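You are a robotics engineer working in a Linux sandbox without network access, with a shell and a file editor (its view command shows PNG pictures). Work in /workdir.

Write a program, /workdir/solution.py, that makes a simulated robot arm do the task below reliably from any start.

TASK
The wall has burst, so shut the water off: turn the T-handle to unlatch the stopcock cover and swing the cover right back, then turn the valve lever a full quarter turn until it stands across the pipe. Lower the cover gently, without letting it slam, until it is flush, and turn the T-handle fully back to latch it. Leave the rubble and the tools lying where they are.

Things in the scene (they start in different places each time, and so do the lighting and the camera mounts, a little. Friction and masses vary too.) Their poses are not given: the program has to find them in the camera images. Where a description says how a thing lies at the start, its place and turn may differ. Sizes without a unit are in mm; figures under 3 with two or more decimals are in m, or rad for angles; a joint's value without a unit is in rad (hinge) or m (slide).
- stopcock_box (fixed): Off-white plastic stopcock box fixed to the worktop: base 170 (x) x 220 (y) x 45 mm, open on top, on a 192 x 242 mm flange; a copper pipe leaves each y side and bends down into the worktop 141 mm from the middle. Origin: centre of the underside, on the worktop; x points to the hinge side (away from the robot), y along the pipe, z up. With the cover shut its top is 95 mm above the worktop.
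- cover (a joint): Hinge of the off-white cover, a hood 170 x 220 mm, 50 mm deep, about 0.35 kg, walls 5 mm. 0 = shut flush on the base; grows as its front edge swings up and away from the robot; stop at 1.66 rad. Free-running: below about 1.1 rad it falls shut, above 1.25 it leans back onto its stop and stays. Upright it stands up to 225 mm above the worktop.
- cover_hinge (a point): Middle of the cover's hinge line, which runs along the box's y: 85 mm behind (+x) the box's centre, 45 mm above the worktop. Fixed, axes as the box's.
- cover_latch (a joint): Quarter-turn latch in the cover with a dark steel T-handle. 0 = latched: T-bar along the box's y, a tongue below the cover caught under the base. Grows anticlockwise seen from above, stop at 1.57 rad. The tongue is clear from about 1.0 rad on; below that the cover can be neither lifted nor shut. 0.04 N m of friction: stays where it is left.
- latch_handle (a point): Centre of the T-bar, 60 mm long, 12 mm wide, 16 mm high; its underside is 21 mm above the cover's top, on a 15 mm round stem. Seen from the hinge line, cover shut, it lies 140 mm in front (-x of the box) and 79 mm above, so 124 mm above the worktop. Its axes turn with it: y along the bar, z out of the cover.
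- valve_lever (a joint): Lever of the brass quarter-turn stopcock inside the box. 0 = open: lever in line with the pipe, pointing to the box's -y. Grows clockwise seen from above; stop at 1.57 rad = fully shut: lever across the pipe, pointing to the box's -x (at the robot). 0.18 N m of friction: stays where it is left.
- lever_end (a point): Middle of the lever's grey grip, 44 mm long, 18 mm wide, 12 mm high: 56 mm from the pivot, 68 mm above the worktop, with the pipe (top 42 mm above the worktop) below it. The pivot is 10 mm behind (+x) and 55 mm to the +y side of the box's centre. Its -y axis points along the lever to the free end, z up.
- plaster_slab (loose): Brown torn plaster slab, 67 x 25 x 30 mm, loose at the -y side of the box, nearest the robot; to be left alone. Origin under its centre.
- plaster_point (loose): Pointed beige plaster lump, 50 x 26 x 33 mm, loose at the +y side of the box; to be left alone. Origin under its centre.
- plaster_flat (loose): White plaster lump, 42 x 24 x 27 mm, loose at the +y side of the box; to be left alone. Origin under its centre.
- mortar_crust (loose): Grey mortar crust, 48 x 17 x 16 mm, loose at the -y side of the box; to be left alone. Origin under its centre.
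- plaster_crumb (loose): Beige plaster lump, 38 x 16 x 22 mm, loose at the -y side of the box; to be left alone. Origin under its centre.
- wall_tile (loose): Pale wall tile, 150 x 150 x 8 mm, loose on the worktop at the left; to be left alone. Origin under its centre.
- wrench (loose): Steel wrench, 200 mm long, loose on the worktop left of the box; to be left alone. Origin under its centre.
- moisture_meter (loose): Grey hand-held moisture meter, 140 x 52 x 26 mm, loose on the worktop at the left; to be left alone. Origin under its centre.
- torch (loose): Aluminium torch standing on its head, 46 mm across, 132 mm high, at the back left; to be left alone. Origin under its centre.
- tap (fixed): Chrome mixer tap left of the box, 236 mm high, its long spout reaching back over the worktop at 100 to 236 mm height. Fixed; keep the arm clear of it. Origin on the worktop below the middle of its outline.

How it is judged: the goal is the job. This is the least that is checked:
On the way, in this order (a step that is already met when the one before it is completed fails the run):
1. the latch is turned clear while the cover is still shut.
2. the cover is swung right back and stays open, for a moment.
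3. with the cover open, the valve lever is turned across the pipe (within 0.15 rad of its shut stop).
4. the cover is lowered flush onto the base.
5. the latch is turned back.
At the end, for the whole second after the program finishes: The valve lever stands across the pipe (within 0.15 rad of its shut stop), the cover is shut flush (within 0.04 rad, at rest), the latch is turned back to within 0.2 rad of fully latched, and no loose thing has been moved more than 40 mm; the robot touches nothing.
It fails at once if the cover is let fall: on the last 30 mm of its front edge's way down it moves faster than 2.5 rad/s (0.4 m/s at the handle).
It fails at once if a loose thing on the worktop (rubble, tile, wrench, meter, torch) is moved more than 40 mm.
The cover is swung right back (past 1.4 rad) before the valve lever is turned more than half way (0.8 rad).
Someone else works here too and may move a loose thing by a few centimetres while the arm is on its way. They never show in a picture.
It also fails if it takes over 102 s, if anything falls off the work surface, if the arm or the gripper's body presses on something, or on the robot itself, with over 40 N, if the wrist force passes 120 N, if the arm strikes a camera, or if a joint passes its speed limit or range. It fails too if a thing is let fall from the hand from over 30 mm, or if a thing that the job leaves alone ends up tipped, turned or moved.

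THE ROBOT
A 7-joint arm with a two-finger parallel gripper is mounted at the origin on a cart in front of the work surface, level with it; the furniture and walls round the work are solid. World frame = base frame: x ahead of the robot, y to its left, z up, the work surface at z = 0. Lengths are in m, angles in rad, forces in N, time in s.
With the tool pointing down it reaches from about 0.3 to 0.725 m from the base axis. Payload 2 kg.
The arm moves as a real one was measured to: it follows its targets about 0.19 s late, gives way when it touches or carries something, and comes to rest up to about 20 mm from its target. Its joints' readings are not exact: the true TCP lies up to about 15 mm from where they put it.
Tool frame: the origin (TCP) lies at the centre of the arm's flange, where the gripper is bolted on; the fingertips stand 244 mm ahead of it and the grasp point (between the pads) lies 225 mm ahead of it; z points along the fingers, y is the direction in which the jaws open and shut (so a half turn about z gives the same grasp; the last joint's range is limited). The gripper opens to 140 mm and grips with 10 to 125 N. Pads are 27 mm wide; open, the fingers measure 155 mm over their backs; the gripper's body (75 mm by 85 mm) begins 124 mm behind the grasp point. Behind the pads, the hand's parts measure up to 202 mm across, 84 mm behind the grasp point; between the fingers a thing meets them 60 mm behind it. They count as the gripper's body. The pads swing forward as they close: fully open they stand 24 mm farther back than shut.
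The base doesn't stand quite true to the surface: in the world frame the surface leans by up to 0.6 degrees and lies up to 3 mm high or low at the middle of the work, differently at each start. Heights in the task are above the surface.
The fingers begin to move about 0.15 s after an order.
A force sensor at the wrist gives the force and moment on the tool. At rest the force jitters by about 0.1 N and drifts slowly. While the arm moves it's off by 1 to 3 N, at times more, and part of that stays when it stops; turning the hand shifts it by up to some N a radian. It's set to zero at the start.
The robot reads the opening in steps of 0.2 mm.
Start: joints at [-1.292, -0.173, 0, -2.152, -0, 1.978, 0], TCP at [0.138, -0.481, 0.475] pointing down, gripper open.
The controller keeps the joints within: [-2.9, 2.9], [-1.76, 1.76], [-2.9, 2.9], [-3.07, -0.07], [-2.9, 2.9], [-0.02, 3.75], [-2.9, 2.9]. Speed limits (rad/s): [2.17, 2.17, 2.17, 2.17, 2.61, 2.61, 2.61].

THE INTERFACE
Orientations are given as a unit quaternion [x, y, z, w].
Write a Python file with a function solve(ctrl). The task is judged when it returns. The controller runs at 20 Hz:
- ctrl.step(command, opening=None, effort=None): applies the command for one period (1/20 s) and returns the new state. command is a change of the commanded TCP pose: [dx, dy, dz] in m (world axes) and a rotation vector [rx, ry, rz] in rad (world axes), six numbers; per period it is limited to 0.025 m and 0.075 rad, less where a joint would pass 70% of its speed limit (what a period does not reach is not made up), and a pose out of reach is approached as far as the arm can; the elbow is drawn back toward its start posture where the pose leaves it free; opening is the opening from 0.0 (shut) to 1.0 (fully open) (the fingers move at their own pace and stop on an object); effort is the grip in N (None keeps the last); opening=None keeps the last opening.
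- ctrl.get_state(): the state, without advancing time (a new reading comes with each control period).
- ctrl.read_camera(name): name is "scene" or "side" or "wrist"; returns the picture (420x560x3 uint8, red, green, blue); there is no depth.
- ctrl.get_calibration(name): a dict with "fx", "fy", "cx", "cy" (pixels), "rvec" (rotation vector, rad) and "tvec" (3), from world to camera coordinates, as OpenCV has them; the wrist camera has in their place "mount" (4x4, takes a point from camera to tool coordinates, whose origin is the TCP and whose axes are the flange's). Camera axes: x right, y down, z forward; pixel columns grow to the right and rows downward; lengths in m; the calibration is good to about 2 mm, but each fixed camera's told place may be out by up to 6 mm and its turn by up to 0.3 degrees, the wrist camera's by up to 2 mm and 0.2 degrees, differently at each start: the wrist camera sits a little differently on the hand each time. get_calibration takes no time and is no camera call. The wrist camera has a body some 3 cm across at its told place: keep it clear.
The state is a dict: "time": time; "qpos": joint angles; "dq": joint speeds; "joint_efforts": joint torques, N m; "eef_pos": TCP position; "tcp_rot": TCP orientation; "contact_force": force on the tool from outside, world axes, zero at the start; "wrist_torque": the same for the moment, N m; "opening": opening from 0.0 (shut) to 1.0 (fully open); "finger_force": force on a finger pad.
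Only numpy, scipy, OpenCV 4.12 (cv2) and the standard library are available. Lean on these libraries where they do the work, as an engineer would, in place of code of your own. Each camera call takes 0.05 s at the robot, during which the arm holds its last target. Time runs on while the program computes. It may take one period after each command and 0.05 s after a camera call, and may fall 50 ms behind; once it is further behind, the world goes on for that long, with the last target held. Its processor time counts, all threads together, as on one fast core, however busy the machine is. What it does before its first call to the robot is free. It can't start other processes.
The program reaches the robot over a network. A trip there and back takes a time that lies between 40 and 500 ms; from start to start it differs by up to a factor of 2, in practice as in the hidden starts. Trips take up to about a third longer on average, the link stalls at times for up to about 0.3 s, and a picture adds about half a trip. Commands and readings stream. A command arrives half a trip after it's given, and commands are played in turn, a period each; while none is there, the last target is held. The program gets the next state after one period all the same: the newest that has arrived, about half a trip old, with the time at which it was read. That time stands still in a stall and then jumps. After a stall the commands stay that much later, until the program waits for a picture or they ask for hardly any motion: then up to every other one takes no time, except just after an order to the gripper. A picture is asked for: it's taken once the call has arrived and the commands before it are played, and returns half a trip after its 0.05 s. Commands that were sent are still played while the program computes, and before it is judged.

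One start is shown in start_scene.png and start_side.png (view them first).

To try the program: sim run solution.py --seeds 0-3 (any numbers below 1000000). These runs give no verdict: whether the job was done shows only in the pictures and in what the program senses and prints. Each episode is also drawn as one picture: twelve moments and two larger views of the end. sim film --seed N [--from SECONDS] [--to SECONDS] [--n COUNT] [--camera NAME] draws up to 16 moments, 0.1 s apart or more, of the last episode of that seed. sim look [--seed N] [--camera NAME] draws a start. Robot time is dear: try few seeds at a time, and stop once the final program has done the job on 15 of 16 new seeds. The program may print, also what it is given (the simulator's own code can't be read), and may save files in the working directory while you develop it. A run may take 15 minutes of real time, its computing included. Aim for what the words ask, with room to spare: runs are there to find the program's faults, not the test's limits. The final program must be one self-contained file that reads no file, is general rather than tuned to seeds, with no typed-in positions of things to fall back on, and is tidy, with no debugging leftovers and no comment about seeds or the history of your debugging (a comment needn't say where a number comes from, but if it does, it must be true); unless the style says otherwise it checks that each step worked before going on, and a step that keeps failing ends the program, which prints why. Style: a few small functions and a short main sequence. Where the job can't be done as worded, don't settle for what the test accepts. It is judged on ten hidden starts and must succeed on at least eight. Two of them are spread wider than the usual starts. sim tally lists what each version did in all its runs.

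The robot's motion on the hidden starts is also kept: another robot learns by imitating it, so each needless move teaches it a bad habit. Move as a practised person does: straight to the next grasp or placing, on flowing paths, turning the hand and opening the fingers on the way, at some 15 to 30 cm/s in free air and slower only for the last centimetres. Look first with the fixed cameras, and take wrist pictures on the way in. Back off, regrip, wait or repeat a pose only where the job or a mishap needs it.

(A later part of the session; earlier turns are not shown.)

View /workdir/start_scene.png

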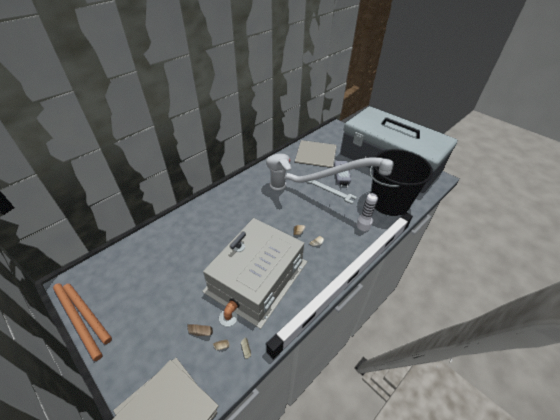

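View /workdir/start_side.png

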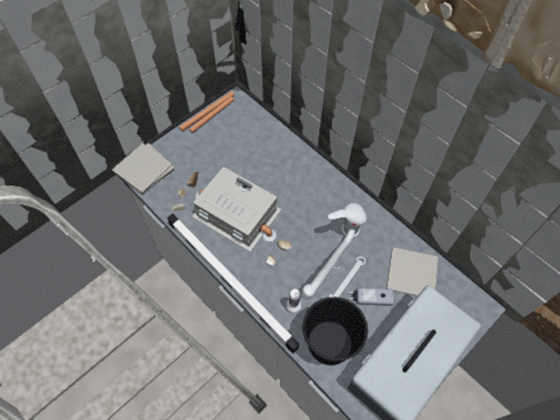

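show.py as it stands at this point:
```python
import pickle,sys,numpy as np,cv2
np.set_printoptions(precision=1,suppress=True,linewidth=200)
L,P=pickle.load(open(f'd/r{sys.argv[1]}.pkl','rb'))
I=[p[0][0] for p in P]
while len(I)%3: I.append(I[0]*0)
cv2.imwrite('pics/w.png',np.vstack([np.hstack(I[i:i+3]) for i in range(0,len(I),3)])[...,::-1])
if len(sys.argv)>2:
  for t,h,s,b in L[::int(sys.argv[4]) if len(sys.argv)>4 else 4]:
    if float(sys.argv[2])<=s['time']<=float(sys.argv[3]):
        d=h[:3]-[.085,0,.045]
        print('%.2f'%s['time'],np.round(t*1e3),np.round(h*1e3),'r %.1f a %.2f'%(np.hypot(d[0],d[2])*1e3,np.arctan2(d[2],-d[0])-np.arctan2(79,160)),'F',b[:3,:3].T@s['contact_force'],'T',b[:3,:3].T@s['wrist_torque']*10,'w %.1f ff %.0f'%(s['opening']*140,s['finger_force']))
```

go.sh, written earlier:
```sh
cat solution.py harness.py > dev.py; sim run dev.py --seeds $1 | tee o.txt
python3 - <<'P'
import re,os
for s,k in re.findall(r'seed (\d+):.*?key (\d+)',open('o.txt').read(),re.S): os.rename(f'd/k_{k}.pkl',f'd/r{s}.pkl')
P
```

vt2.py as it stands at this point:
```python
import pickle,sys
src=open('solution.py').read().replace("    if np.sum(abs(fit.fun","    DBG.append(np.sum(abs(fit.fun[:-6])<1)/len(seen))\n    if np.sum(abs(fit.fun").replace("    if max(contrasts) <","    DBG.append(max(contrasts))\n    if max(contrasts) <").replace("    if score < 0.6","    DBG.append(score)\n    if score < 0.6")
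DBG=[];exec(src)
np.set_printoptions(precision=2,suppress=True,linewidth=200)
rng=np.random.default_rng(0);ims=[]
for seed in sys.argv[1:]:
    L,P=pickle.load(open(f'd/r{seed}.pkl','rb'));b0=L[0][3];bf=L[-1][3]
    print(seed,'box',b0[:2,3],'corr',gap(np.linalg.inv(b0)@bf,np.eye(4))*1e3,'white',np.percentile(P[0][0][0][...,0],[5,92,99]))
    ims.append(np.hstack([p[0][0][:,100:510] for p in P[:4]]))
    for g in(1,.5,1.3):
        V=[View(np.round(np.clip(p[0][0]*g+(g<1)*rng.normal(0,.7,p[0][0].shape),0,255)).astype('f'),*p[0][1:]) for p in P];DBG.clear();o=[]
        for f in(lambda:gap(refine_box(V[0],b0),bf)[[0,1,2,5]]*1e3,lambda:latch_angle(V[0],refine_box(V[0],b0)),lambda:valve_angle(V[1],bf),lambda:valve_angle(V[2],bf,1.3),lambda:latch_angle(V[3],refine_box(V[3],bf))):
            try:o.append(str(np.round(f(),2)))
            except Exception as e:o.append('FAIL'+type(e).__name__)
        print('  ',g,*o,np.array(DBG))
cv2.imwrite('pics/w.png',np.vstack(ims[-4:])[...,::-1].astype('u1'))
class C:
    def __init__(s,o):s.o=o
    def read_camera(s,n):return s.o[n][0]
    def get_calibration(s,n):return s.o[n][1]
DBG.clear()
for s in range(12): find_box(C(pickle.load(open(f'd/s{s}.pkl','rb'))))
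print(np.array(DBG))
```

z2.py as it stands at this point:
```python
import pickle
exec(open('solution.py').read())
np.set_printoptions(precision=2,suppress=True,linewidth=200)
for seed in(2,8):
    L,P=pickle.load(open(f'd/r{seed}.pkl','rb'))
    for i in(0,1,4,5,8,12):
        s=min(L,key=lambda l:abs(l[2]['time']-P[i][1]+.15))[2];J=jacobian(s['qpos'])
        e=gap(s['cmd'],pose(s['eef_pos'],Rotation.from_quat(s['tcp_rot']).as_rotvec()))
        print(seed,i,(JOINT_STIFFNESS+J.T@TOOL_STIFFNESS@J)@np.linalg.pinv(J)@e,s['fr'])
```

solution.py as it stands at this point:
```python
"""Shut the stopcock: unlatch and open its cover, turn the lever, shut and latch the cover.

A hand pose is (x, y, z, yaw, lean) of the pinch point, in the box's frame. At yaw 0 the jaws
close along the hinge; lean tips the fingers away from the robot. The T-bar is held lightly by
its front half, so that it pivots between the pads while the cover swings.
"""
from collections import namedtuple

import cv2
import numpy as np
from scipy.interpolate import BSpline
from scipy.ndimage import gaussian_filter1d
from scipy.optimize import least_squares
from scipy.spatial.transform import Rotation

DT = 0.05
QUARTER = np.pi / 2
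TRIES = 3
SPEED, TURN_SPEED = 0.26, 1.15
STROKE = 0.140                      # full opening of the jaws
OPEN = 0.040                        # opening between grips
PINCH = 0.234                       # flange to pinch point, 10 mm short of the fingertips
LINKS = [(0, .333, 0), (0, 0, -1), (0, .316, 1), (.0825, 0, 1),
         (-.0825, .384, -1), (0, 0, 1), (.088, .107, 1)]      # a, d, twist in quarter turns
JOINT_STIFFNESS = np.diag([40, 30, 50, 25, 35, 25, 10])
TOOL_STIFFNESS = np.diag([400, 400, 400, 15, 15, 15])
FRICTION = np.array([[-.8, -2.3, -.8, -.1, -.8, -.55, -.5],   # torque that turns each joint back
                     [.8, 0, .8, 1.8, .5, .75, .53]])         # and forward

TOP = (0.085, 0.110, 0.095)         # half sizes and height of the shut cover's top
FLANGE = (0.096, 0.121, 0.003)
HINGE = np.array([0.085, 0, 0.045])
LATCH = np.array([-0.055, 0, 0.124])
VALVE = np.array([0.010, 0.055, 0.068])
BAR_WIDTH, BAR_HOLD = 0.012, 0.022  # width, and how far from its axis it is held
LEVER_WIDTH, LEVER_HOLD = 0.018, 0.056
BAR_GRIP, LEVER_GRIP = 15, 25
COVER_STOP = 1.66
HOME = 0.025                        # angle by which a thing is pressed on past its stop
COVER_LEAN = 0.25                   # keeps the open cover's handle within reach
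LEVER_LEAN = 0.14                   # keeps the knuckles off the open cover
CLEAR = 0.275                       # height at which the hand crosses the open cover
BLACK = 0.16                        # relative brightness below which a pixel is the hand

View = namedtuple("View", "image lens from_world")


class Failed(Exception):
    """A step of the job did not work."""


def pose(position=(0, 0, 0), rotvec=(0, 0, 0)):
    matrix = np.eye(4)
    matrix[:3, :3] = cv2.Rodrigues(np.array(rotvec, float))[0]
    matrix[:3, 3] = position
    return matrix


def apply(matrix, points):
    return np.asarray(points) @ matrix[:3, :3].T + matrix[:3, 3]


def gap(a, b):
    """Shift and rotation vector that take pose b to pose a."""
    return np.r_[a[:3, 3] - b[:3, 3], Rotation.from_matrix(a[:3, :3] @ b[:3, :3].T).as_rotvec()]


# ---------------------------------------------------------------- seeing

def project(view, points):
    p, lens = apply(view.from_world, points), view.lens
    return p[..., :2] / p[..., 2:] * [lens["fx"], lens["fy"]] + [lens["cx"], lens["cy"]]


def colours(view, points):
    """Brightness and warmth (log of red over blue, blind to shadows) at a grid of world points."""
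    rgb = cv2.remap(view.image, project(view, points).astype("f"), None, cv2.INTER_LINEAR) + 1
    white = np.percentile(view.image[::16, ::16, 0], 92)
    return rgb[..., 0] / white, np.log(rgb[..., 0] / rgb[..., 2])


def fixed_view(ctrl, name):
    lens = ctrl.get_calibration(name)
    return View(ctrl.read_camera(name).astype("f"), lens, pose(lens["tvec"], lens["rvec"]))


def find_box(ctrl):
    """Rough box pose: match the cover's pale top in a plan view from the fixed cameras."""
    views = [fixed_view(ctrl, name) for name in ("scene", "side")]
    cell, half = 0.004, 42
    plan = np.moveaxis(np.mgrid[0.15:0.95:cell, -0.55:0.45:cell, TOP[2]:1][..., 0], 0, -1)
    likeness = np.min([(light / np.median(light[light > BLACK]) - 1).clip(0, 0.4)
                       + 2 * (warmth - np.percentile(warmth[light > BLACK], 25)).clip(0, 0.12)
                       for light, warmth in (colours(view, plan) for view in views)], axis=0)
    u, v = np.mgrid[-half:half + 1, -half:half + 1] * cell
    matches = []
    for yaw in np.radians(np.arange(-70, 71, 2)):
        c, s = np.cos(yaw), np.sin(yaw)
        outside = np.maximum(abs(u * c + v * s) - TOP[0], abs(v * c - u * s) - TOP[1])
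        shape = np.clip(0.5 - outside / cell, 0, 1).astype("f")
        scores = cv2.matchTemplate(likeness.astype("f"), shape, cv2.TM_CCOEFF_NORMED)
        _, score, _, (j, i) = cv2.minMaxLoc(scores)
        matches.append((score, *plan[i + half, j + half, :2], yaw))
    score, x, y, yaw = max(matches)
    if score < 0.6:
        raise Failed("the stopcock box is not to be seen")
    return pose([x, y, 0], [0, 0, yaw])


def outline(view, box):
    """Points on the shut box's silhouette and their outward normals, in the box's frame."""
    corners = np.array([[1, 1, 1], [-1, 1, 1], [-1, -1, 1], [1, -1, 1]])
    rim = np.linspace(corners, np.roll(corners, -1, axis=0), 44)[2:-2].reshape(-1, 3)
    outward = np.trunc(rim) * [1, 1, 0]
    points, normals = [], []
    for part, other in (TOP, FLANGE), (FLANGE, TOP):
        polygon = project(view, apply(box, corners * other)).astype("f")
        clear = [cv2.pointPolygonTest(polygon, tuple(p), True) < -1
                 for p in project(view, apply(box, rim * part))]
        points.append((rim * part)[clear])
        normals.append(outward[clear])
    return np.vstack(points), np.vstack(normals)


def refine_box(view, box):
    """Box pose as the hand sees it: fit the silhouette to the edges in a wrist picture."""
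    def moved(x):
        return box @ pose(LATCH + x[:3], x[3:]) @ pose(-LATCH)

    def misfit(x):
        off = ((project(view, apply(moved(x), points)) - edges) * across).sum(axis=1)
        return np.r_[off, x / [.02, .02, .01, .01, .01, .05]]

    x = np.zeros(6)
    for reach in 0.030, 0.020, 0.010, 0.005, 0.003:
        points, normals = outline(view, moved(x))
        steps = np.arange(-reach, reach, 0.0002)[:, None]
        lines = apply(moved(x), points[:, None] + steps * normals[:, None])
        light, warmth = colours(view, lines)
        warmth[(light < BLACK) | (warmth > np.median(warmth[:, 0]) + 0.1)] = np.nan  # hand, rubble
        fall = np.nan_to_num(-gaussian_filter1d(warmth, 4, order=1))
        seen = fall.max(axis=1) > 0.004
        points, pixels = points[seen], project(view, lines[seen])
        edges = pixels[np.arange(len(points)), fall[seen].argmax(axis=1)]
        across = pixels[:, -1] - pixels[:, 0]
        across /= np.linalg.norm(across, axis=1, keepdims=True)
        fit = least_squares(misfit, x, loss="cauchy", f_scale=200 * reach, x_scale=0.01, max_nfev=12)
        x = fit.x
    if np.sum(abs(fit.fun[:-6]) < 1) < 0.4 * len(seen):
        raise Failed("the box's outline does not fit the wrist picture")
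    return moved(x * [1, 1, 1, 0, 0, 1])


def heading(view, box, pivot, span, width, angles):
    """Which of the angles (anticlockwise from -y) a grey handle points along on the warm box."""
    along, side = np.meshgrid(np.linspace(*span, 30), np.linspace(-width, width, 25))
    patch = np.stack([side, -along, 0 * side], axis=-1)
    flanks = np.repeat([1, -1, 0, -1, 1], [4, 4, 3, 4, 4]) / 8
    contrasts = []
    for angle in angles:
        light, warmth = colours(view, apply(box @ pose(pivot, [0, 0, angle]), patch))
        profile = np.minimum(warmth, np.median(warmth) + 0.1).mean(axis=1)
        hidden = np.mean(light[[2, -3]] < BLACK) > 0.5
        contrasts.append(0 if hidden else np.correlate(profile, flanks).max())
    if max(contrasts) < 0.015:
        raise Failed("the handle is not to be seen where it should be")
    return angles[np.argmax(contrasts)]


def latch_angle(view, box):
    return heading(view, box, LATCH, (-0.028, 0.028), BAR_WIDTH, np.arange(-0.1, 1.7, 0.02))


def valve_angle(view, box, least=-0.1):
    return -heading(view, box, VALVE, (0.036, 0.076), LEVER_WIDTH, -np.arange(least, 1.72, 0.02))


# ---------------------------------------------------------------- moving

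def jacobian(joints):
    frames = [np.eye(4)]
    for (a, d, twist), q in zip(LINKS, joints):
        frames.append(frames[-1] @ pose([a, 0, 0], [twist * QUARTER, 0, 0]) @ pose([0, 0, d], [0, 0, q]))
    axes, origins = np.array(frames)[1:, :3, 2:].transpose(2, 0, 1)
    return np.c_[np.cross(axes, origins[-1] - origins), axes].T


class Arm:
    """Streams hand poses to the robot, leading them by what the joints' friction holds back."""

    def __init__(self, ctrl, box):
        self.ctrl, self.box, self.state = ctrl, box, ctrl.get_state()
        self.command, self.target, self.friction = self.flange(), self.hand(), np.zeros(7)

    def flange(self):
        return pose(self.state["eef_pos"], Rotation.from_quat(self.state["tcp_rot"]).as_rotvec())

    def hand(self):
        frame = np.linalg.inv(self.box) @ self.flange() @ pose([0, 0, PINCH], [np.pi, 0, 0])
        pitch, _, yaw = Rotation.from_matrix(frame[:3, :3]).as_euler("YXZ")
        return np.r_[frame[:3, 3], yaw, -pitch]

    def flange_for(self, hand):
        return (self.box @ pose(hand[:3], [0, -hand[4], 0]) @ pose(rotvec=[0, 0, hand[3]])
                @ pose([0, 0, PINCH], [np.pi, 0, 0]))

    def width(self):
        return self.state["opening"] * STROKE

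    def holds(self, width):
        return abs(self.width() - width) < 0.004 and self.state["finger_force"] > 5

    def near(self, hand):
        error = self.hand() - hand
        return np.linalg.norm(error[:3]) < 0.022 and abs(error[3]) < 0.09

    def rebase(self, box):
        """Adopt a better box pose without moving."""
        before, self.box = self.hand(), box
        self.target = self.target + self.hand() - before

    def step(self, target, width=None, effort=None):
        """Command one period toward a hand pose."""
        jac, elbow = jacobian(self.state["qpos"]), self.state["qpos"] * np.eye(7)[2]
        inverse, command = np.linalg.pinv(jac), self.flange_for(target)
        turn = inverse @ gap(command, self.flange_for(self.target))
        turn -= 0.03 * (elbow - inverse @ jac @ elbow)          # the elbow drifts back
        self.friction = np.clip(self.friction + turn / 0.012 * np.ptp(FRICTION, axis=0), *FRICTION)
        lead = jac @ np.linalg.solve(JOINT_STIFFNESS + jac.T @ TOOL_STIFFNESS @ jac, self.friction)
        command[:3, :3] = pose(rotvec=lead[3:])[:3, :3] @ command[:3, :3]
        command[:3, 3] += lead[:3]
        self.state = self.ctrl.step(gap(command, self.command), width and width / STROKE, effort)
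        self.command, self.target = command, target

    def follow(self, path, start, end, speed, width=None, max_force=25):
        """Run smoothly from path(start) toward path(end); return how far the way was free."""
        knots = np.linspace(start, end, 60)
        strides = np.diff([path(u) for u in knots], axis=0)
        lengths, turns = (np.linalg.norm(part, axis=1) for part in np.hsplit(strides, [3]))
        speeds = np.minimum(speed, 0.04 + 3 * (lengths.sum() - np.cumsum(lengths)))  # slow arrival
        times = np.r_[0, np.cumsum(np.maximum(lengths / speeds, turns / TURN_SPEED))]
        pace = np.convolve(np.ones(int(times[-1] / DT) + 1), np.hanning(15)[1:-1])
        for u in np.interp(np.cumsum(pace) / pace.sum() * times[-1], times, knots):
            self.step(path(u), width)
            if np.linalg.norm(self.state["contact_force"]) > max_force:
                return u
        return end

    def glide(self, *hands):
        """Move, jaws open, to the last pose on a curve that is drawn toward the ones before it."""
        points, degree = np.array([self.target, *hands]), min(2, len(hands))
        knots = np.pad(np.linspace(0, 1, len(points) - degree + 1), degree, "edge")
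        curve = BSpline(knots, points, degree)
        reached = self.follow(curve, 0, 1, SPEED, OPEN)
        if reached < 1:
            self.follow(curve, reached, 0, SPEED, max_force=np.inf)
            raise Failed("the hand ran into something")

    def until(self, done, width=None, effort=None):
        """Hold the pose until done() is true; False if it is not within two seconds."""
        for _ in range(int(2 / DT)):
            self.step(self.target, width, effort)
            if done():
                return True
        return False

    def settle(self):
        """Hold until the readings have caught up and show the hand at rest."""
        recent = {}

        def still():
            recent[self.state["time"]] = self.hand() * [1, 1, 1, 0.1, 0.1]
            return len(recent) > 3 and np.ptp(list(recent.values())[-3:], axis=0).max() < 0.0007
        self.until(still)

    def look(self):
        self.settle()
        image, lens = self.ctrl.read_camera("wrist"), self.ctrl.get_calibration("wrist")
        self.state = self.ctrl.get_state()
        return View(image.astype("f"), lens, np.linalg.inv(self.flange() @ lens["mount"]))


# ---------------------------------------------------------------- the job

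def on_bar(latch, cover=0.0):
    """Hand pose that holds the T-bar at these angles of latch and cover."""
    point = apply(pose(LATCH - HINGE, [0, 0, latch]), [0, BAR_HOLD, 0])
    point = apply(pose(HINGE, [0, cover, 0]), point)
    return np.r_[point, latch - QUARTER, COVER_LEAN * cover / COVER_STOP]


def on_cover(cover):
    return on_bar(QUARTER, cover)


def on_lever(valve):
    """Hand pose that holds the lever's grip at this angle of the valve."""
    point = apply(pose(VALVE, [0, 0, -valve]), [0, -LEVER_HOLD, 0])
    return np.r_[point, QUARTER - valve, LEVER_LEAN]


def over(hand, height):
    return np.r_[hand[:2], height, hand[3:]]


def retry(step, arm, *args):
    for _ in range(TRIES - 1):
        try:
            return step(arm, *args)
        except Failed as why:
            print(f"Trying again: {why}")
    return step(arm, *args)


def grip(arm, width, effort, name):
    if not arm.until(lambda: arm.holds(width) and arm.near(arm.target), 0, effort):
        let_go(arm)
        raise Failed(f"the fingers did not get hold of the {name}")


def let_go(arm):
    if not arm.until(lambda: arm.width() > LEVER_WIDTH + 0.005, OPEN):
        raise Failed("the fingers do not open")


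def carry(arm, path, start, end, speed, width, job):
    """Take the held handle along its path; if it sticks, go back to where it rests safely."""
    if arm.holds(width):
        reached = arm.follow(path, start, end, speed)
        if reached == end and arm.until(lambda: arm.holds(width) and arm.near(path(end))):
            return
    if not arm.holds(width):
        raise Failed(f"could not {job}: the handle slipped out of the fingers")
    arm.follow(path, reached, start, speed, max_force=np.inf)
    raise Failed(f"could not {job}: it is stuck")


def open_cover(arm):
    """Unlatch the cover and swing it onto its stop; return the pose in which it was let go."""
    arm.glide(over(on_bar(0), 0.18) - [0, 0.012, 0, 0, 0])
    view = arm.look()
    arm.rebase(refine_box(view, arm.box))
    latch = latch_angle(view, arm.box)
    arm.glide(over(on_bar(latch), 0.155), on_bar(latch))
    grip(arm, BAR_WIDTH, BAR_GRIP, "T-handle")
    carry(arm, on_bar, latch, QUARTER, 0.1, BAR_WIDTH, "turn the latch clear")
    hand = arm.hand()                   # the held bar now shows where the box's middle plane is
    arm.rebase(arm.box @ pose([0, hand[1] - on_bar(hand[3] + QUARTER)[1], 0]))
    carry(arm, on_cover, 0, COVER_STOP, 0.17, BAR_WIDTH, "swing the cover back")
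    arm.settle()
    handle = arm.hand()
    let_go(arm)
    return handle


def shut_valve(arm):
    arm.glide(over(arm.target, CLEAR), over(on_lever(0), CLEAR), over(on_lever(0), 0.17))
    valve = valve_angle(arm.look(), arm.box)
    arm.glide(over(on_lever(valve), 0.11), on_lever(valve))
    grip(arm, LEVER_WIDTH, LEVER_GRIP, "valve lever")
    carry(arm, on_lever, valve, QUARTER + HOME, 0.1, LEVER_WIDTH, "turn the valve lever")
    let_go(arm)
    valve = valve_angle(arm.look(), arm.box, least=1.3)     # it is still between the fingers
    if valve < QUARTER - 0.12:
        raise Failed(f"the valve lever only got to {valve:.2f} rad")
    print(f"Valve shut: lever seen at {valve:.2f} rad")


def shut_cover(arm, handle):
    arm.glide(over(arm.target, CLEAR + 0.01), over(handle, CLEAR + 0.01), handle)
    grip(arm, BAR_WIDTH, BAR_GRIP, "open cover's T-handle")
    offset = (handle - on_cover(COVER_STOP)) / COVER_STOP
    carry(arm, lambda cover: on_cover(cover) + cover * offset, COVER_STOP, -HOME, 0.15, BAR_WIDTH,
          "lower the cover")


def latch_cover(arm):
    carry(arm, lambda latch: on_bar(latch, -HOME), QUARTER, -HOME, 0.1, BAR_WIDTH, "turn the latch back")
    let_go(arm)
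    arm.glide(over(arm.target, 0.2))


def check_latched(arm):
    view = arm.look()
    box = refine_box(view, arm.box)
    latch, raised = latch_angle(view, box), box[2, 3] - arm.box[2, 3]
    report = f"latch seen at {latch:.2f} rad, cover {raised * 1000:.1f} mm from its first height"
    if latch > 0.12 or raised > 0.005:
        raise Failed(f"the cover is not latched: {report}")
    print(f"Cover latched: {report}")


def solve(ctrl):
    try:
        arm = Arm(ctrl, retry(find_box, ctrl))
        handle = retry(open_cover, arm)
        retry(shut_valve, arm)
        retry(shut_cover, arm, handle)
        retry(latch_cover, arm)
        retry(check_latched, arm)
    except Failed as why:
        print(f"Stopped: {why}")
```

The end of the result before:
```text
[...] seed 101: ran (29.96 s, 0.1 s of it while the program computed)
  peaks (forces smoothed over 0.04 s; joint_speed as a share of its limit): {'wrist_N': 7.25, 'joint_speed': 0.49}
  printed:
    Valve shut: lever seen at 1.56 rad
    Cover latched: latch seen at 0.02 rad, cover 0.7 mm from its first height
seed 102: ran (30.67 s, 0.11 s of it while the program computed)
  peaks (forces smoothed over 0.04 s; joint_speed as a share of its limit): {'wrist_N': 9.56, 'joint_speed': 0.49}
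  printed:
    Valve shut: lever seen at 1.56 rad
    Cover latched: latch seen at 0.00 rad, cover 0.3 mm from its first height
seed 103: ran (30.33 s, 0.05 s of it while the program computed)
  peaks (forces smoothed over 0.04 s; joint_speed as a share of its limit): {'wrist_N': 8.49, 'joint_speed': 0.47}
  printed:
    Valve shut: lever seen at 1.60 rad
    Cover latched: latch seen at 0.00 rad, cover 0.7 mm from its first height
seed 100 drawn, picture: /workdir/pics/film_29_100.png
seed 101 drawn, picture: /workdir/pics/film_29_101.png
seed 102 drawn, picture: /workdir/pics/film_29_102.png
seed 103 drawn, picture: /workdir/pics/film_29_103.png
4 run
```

```bash
cd /workdir; sim run solution.py --seeds 104-109 | grep -v drawn; sim film --seed 100 --from 5 --to 28 --n 16 --camera side
```

```text
seed 104: ran (30.95 s)
  peaks (forces smoothed over 0.04 s; joint_speed as a share of its limit): {'wrist_N': 7.91, 'joint_speed': 0.49}
  printed:
    Valve shut: lever seen at 1.56 rad
    Cover latched: latch seen at 0.02 rad, cover 0.5 mm from its first height
seed 105: ran (31.57 s)
  peaks (forces smoothed over 0.04 s; joint_speed as a share of its limit): {'wrist_N': 7.68, 'joint_speed': 0.48}
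  printed:
    Valve shut: lever seen at 1.58 rad
    Cover latched: latch seen at 0.00 rad, cover 0.6 mm from its first height
seed 106: ran (31.02 s, 0.05 s of it while the program computed)
  peaks (forces smoothed over 0.04 s; joint_speed as a share of its limit): {'wrist_N': 7.55, 'joint_speed': 0.48}
  printed:
    Valve shut: lever seen at 1.58 rad
    Cover latched: latch seen at -0.02 rad, cover 0.5 mm from its first height
seed 107: ran (30.32 s, 0.07 s of it while the program computed)
  peaks (forces smoothed over 0.04 s; joint_speed as a share of its limit): {'wrist_N': 10.17, 'joint_speed': 0.47}
  printed:
    Valve shut: lever seen at 1.58 rad
    Cover latched: latch seen at 0.02 rad, cover 0.7 mm from its first height
seed 108: ran (32.38 s, 0.22 s of it while the program computed)
  peaks (forces smoothed over 0.04 s; joint_speed as a share of its limit): {'wrist_N': 6.7, 'joint_speed': 0.49}
  printed:
    Trying again: the handle is not to be seen where it should be
    Valve shut: lever seen at 1.56 rad
    Cover latched: latch seen at 0.00 rad, cover -0.1 mm from its first height
seed 109: ran (30.42 s, 0.1 s of it while the program computed)
  peaks (forces smoothed over 0.04 s; joint_speed as a share of its limit): {'wrist_N': 9.6, 'joint_speed': 0.48}
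  printed:
    Valve shut: lever seen at 1.58 rad
    Cover latched: latch seen at 0.00 rad, cover 0.6 mm from its first height
6 run
picture: /workdir/pics/part_0_100.png
```

View /workdir/pics/part_0_100.png

```bash
cd /workdir; bash go.sh 108; python3 show.py 108 2>/dev/null; python3 - <<'E'
import pickle
exec(open('solution.py').read())
np.set_printoptions(precision=1,suppress=True)
L,P=pickle.load(open('d/r108.pkl','rb'));print([p[1] for p in P]);b=None
for l in L:
    if b is None or (l[3]!=b).any(): b=l[3];print(l[2]['time'],b[:3,3]*1e3,gap(np.linalg.inv(L[-1][3])@b@pose(LATCH),pose(LATCH))*1e3)
E
```

View /workdir/pics/w.png

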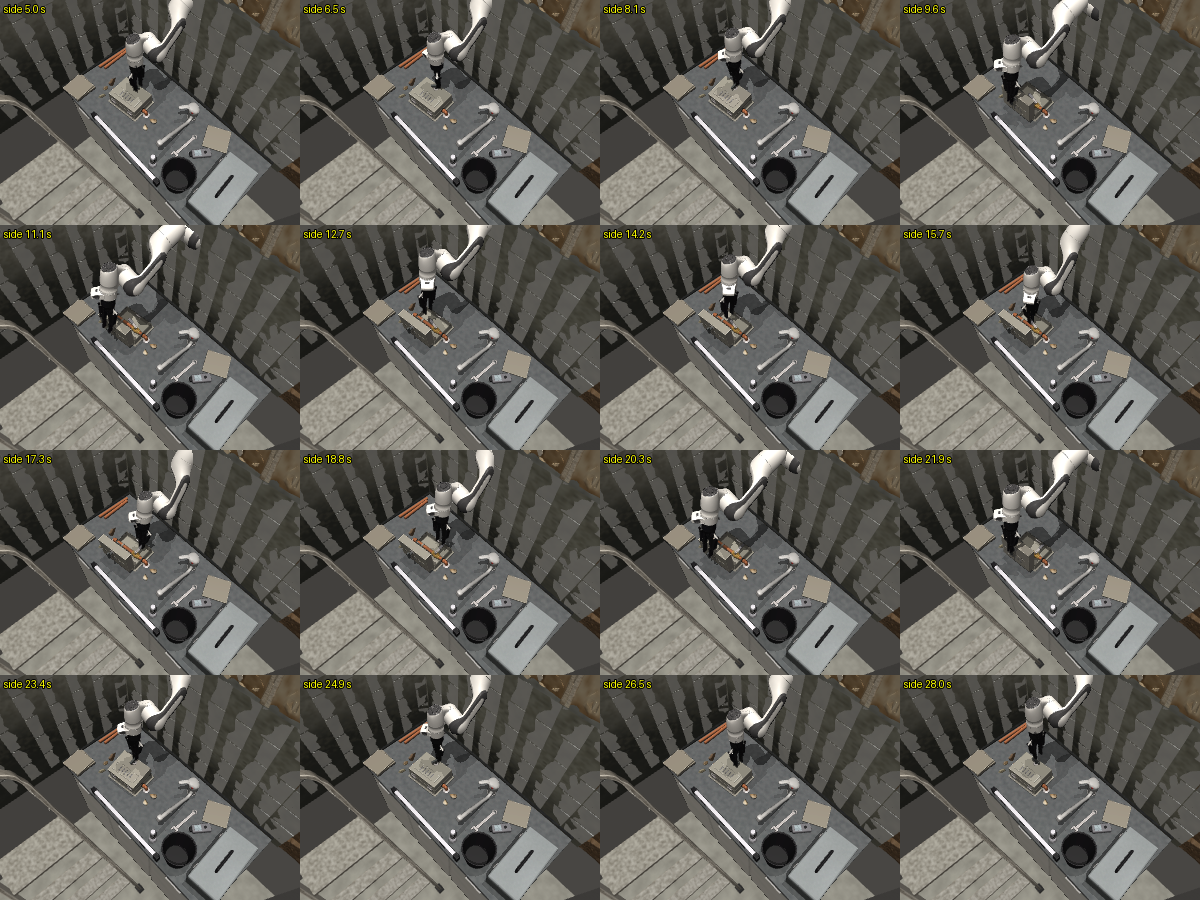

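```text
seed 108: ran (32.25 s, 0.21 s of it while the program computed)
  peaks (forces smoothed over 0.04 s; joint_speed as a share of its limit): {'wrist_N': 6.46, 'joint_speed': 0.5}
  printed:
    key 15108
    Trying again: the handle is not to be seen where it should be
    Valve shut: lever seen at 1.56 rad
    Cover latched: latch seen at 0.00 rad, cover 0.1 mm from its first height
seed 108 drawn, picture: /workdir/pics/film_36_108.png
1 run
[4.4083, 6.0083, 16.1167, 20.5917, 30.8167]
0.4417 [578.  14.   0.] [ 0.3  9.8 -8.8  0.   0.  31.2]
4.5333 [605.3  -2.    8.9] [28.6 -3.4  0.2  0.   0.  12.7]
6.1083 [576.8   0.2   8.8] [ 0.  -2.4  0.   0.   0.   0. ]
9.7667 [577.    2.6   8.8] [0. 0. 0. 0. 0. 0.]
```

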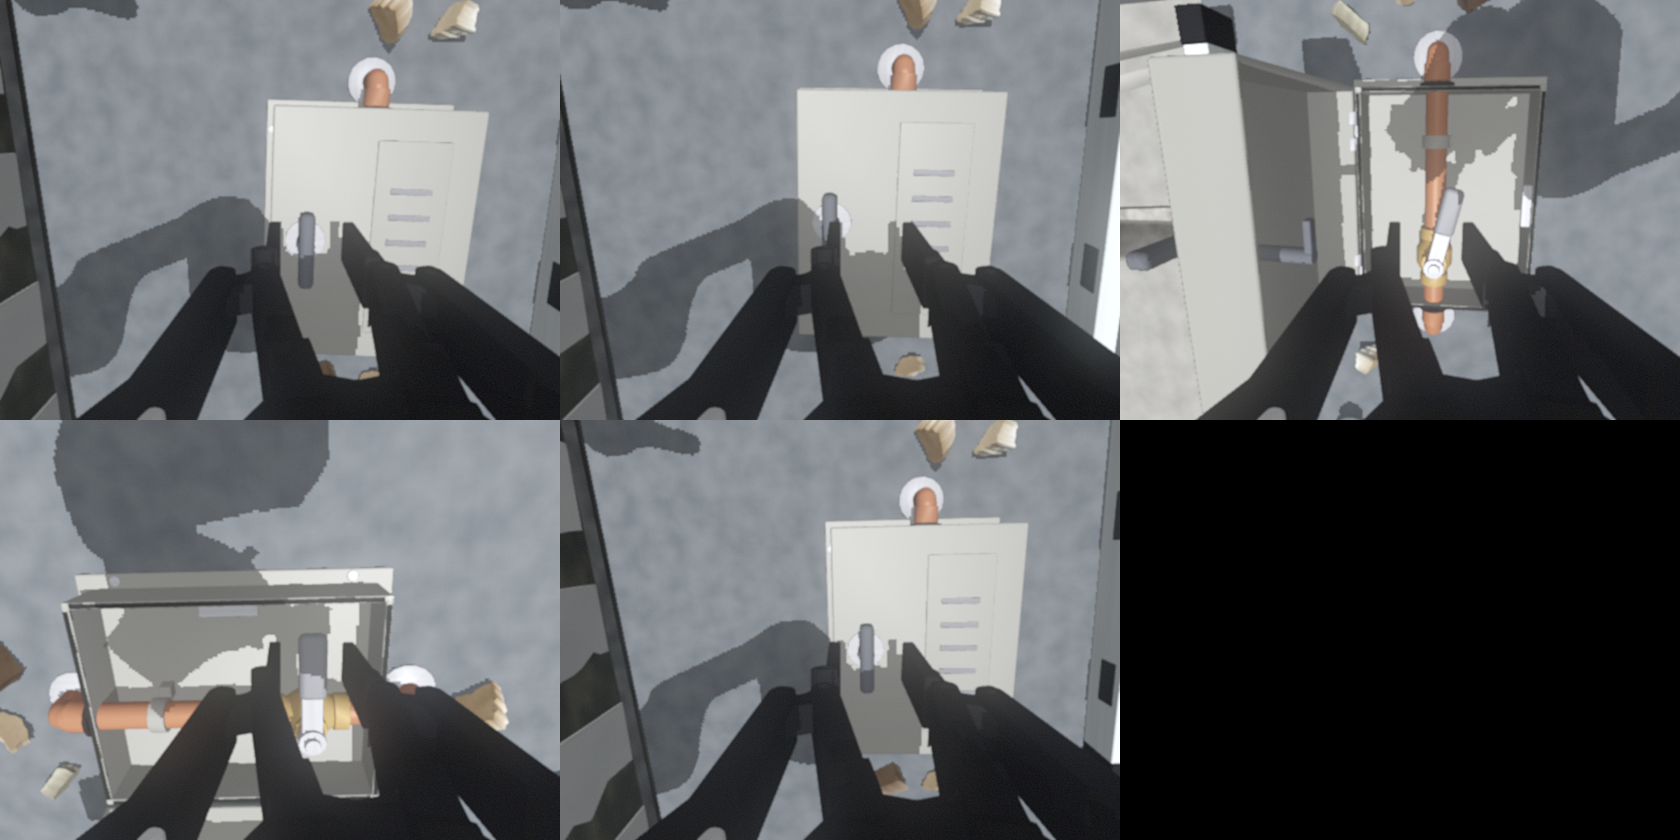

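```bash
cd /workdir; python3 - <<'E'
s=open('solution.py').read()
def rep(a,b):
    global s
    assert a in s,a
    s=s.replace(a,b)
rep('''
View = ''','''FINGERS = cv2.fillPoly(np.zeros((420, 560), "u1"), [np.array([   # in the wrist picture, at OPEN
    (55, 420), (203, 261), (243, 255), (263, 215), (289, 215), (289, 288), (329, 367), (372, 368),
    (365, 310), (336, 264), (336, 215), (360, 215), (408, 259), (447, 263), (560, 333), (560, 420)])], 1)

View = ''')
rep('''        light, warmth = colours(view, lines)
        warmth[(light < BLACK) | (warmth > np.median(warmth[:, 0]) + 0.1)] = np.nan  # hand, rubble
''','''        pixels, (light, warmth) = project(view, lines), colours(view, lines)
        hand = (light < BLACK) | (cv2.remap(FINGERS, pixels.astype("f"), None, cv2.INTER_NEAREST) > 0)
        rubble = warmth > np.percentile(warmth[~hand], 70) + 0.1
        warmth[hand | rubble] = np.nan
''')
rep("points[seen], project(view, lines[seen])","points[seen], pixels[seen]")
rep('''    arm.rebase(refine_box(view, arm.box))
    latch = latch_angle(view, arm.box)
''','''    box = refine_box(view, arm.box)
    latch = latch_angle(view, box)
    arm.rebase(box)
''')
open('solution.py','w').write(s)
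E
cat > vt4.py <<'E'
import pickle,sys,time
src=open('solution.py').read().replace("    if np.sum(abs(fit.fun","    DBG.append(np.sum(abs(fit.fun[:-6])<1)/len(seen))\n    if np.sum(abs(fit.fun")
for name,t in(('cauchy',src),('l1',src.replace('loss="cauchy", f_scale=200 * reach','loss="soft_l1", f_scale=100 * reach'))):
  DBG=[];exec(t);rng=np.random.default_rng(0);print(name);ims=[]
  for seed in (3,8,11,5,7,9,108):
    L,P=pickle.load(open(f'd/r{seed}.pkl','rb'));v=View(*P[0][0]);t0=time.process_time();b=refine_box(v,L[0][3]);t0=time.process_time()-t0;fr=DBG[-1];E=[]
    im=v.image.astype('u1');cv2.drawContours(im,cv2.findContours(FINGERS,0,1)[0],-1,(0,255,0));ims.append(im[180:])
    for _ in range(60):
        d=rng.uniform(-1,1,4)*[.022,.025,.015,.07]
        try: E.append(np.abs(gap(refine_box(v,b@pose(d[:3],[0,0,d[3]])),b)[:3]).max()*1e3)
        except Failed: E.append(-1)
    E=np.array(E);print(seed,np.round(gap(b,L[-1][3])[[0,1,2,5]]*1e3,1),'%.2f %.3fs'%(fr,t0),'wrong',np.round(E[E>1.5]),'refused',(E<0).sum())
cv2.imwrite('pics/w.png',np.vstack([np.hstack(ims[1:4]),np.hstack(ims[4:])])[...,::-1])
E
python3 vt4.py
```

View /workdir/pics/w.png

```text
cauchy
3 [-0.5 -1.8 -0.   0.2] 0.57 0.048s wrong [] refused 0
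8 [ 0.5 -2.2 -0.   0. ] 0.58 0.042s wrong [] refused 0
11 [-0.  -3.   0.   0.5] 0.57 0.039s wrong [] refused 0
5 [-0.2 -0.4  0.1 -0.4] 0.58 0.041s wrong [] refused 0
7 [ 0.1 -1.9 -0.1 -0.3] 0.53 0.037s wrong [] refused 0
9 [ 0.5 -1.2  0.  -0.2] 0.54 0.037s wrong [] refused 0
108 [ 0.5 -2.9 -0.1  1.2] 0.54 0.039s wrong [] refused 0
l1
3 [-0.4 -1.8 -0.   0.1] 0.56 0.035s wrong [] refused 0
8 [ 0.5 -2.2 -0.  -0.1] 0.58 0.036s wrong [] refused 0
11 [ 0.1 -3.   0.   0.7] 0.57 0.038s wrong [] refused 0
5 [-0.1 -0.5  0.  -0.3] 0.58 0.039s wrong [] refused 0
7 [ 0.3 -1.8 -0.1 -0.2] 0.53 0.041s wrong [] refused 0
9 [ 0.5 -1.2 -0.   0.1] 0.54 0.045s wrong [] refused 0
108 [ 0.6 -2.9 -0.1  1.2] 0.54 0.042s wrong [] refused 0
```

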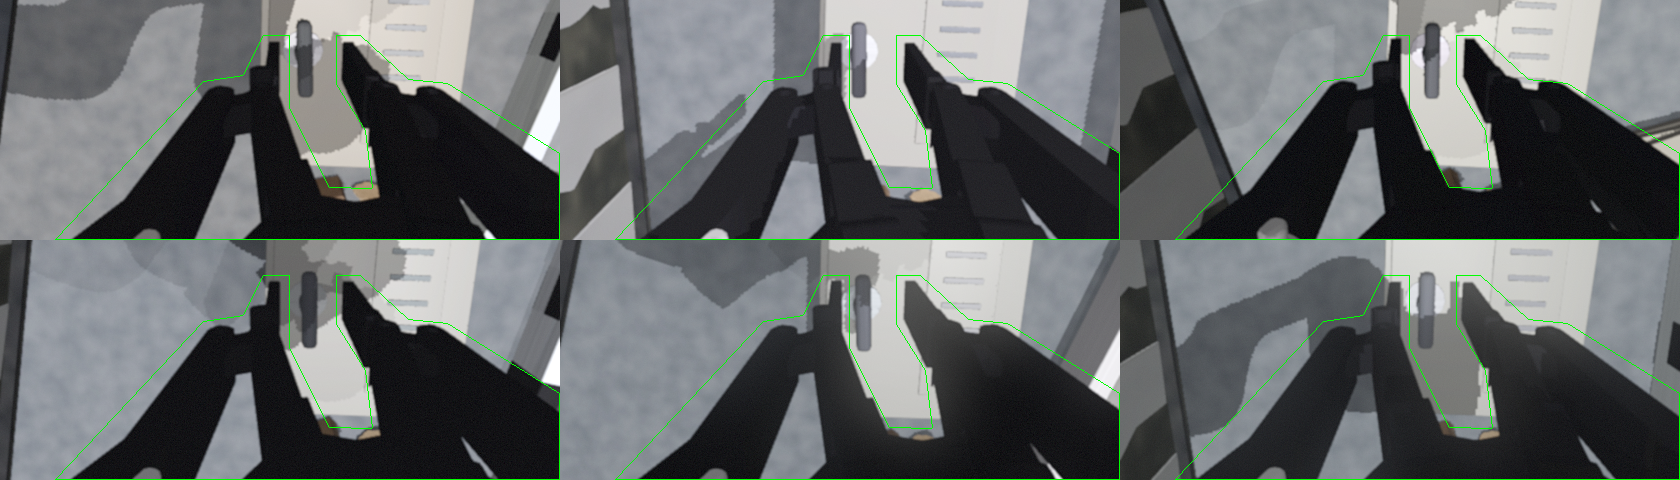

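```bash
cd /workdir; python3 - <<'E'
import re
s=open('solution.py').read()
def rep(a,b):
    global s
    assert a in s,a
    s=s.replace(a,b)
rep('''    box = refine_box(view, arm.box)
    latch = latch_angle(view, box)
    arm.rebase(box)
''','''    arm.rebase(refine_box(view, arm.box))
    latch = latch_angle(view, arm.box)
''')
rep('''        pixels, (light, warmth) = project(view, lines), colours(view, lines)
        hand = (light < BLACK) | (cv2.remap(FINGERS, pixels.astype("f"), None, cv2.INTER_NEAREST) > 0)
''','''        hand, warmth = behind_fingers(view, lines), colours(view, lines)[1]
''')
rep("points[seen], pixels[seen]","points[seen], project(view, lines[seen])")
rep('''def fixed_view''','''def behind_fingers(view, points):
    return cv2.remap(FINGERS, project(view, points).astype("f"), None, cv2.INTER_NEAREST) > 0


def fixed_view''')
rep("< 0.4 * len(seen):","< max(50, 0.7 * np.sum(~hand.any(axis=1))):")
rep('''        light, warmth = colours(view, apply(box @ pose(pivot, [0, 0, angle]), patch))
''','''        points = apply(box @ pose(pivot, [0, 0, angle]), patch)
        warmth = colours(view, points)[1]
''')
rep("np.mean(light[[2, -3]] < BLACK) > 0.5","behind_fingers(view, points).mean() > 0.55")
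rep("# relative brightness below which a pixel is the hand","# relative brightness below which colour cannot be told")
rep("- [0, 0.012, 0, 0, 0]","- [0, 0.02, 0, 0, 0]")
rep("def retry(step, arm, *args)","def retry(step, *args)");rep("step(arm, *args)","step(*args)")
open('solution.py','w').write(s)
E
sed -i 's|<1)/len(seen))|<1)/np.sum(~hand.any(axis=1)))|' vt2.py vt4.py; python3 vt2.py 3 8 11 5 7 9; python3 vt4.py | head -8; python3 - <<'E'
import pickle
exec(open('solution.py').read().replace("    if max(contrasts) <","    print(np.round(np.array(contrasts)[::3]*100).astype(int))\n    if max(contrasts) <"))
np.set_printoptions(linewidth=200)
L,P=pickle.load(open('d/r108.pkl','rb'));V=[View(*p[0]) for p in P];b=L[-1][3]
for i in(0,1,4):
    try:print(latch_angle(V[i],refine_box(V[i],b)))
    except Failed as e:print(e)
print(valve_angle(V[2],b),valve_angle(V[3],b,1.3))
for s in(9,11,5):
    L,P=pickle.load(open(f'd/r{s}.pkl','rb'));valve_angle(View(*P[1][0]),L[-1][3])
E
```

```text
3 box [ 0.47 -0.13] corr [ -3.59  -5.87   4.57   0.     0.   -36.39] white [ 24. 209. 234.]
   1 [-0.47 -1.8  -0.05  0.25] 0.08 0.14 1.58 0.0 [0.92 0.92 0.07 0.09 0.08 0.92 0.07]
   0.5 [-0.55 -1.44  0.12 -1.33] 0.08 0.14 1.58 0.0 [0.86 0.86 0.07 0.09 0.08 0.87 0.07]
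   1.3 [-0.65 -1.65  0.15  0.73] 0.08 0.14 1.56 0.02 [0.92 0.92 0.07 0.09 0.07 0.92 0.07]
8 box [0.59 0.06] corr [ -0.31  -2.89   8.71   0.     0.   -32.47] white [ 15. 217. 232.]
   1 [ 0.52 -2.21 -0.01  0.  ] 0.06 0.18 1.54 0.02 [0.95 0.95 0.07 0.12 0.11 0.95 0.07]
   0.5 [ 0.68 -2.38 -0.23  1.62] 0.06 0.18 1.54 0.0 [0.94 0.94 0.07 0.12 0.11 0.9  0.07]
   1.3 [ 0.44 -1.98  0.72  0.44] 0.06 0.18 1.54 -0.02 [0.94 0.94 0.07 0.1  0.09 0.9  0.07]
11 box [ 0.55 -0.02] corr [ -7.39  -4.8    4.9    0.     0.   -32.77] white [ 27. 217. 221.]
   1 [-0.01 -2.99  0.    0.53] 0.04 0.1 1.58 0.0 [0.94 0.94 0.08 0.08 0.1  0.94 0.07]
   0.5 [ 0.24 -2.88  0.15  0.18] 0.04 0.12 1.58 0.02 [0.96 0.96 0.07 0.08 0.1  0.93 0.07]
   1.3 [-0.21 -2.87  0.34  0.52] 0.04 0.1 1.6 0.0 [0.95 0.95 0.08 0.08 0.07 0.94 0.07]
5 box [ 0.55 -0.18] corr [  3.06  -8.47   4.98   0.     0.   -44.76] white [ 12. 212. 227.]
   1 [-0.18 -0.43  0.06 -0.38] 0.06 0.22 1.58 0.02 [0.93 0.93 0.08 0.1  0.07 0.94 0.07]
   0.5 [-0.21 -0.44 -0.    0.33] 0.06 0.22 1.56 0.02 [0.93 0.93 0.07 0.1  0.07 0.93 0.07]
   1.3 [-0.06 -0.16  0.67 -0.89] 0.06 0.22 1.56 0.02 [0.93 0.93 0.07 0.08 0.07 0.94 0.07]
7 box [ 0.58 -0.09] corr [  1.32 -12.06   9.05   0.     0.   -29.08] white [ 15. 208. 228.]
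   1 [ 0.13 -1.87 -0.08 -0.29] 0.04 0.16 1.58 0.0 [0.91 0.91 0.09 0.14 0.09 0.92 0.09]
   0.5 [ 0.18 -1.87 -0.14 -0.7 ] 0.04 0.16 1.58 0.0 [0.88 0.88 0.09 0.14 0.09 0.92 0.09]
   1.3 [-0.04 -1.92  0.16  0.33] 0.04 0.16 1.58 0.0 [0.91 0.91 0.09 0.14 0.09 0.92 0.09]
9 box [0.58 0.01] corr [ -3.14 -15.65   8.69   0.     0.   -31.21] white [ 21. 208. 224.]
   1 [ 0.47 -1.17  0.04 -0.23] 0.06 0.14 1.6 0.0 [0.92 0.92 0.06 0.09 0.04 0.93 0.05]
   0.5 [ 0.31 -1.21  0.19  0.45] 0.06 0.16 1.56 0.0 [0.89 0.89 0.06 0.09 0.04 0.9  0.05]
   1.3 [ 0.5  -1.08  0.14 -0.2 ] 0.06 0.14 1.6 0.0 [0.91 0.91 0.06 0.09 0.03 0.92 0.06]
[0.92 0.92 0.91 0.92 0.93 0.92 0.91 0.91 0.88 0.9  0.93 0.87]
cauchy
3 [-0.5 -1.8 -0.   0.2] 0.92 0.043s wrong [] refused 0
8 [ 0.5 -2.2 -0.   0. ] 0.95 0.041s wrong [] refused 0
11 [-0.  -3.   0.   0.5] 0.94 0.037s wrong [] refused 0
5 [-0.2 -0.4  0.1 -0.4] 0.93 0.047s wrong [] refused 0
7 [ 0.1 -1.9 -0.1 -0.3] 0.91 0.045s wrong [] refused 0
9 [ 0.5 -1.2  0.  -0.2] 0.92 0.044s wrong [] refused 0
108 [ 0.5 -2.9 -0.1  1.2] 0.92 0.043s wrong [] refused 0
[4 5 6 6 4 3 2 2 1 1 1 0 0 0 0 0 0 0 0 0 0 0 0 0 0 0 0 0 1 1]
0.020000000000000018
[0 0 0 0 0 0 0 0 0 0 0 0 0 0 0 0 0 0 0 0 0 0 0 0 0 0 0 0 0 0]
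the handle is not to be seen where it should be
[4 6 6 5 4 3 2 1 1 1 0 0 0 0 0 0 0 0 0 0 0 0 0 0 0 0 0 0 0 0]
1.3877787807814457e-17
[-3  0  2  6  8  9  9  6  2  0 -1 -1  0  0  0  0  0  0  0  0  0  0  0  0  0  0  0  0  0  0  0]
[ 0 -1  0  3  5  5  5]
0.22000000000000006 1.5600000000000003
[-3 -1  4  8  9  8  7  3  0 -1  0  0  0  0  0  0  0  0  0  0  0  0  0  0  0  0  0  0  0  0  0]
[0 5 8 8 7 4 0 0 1 1 1 1 1 1 0 0 0 0 0 0 0 0 0 0 0 0 0 0 0 0 0]
[-3 -3  1  5  9  9  9  7  2 -1 -1  0  1  2  2  0  0  0  0  0  0  0  0  0  0  0  0  0  0  0  0]
```

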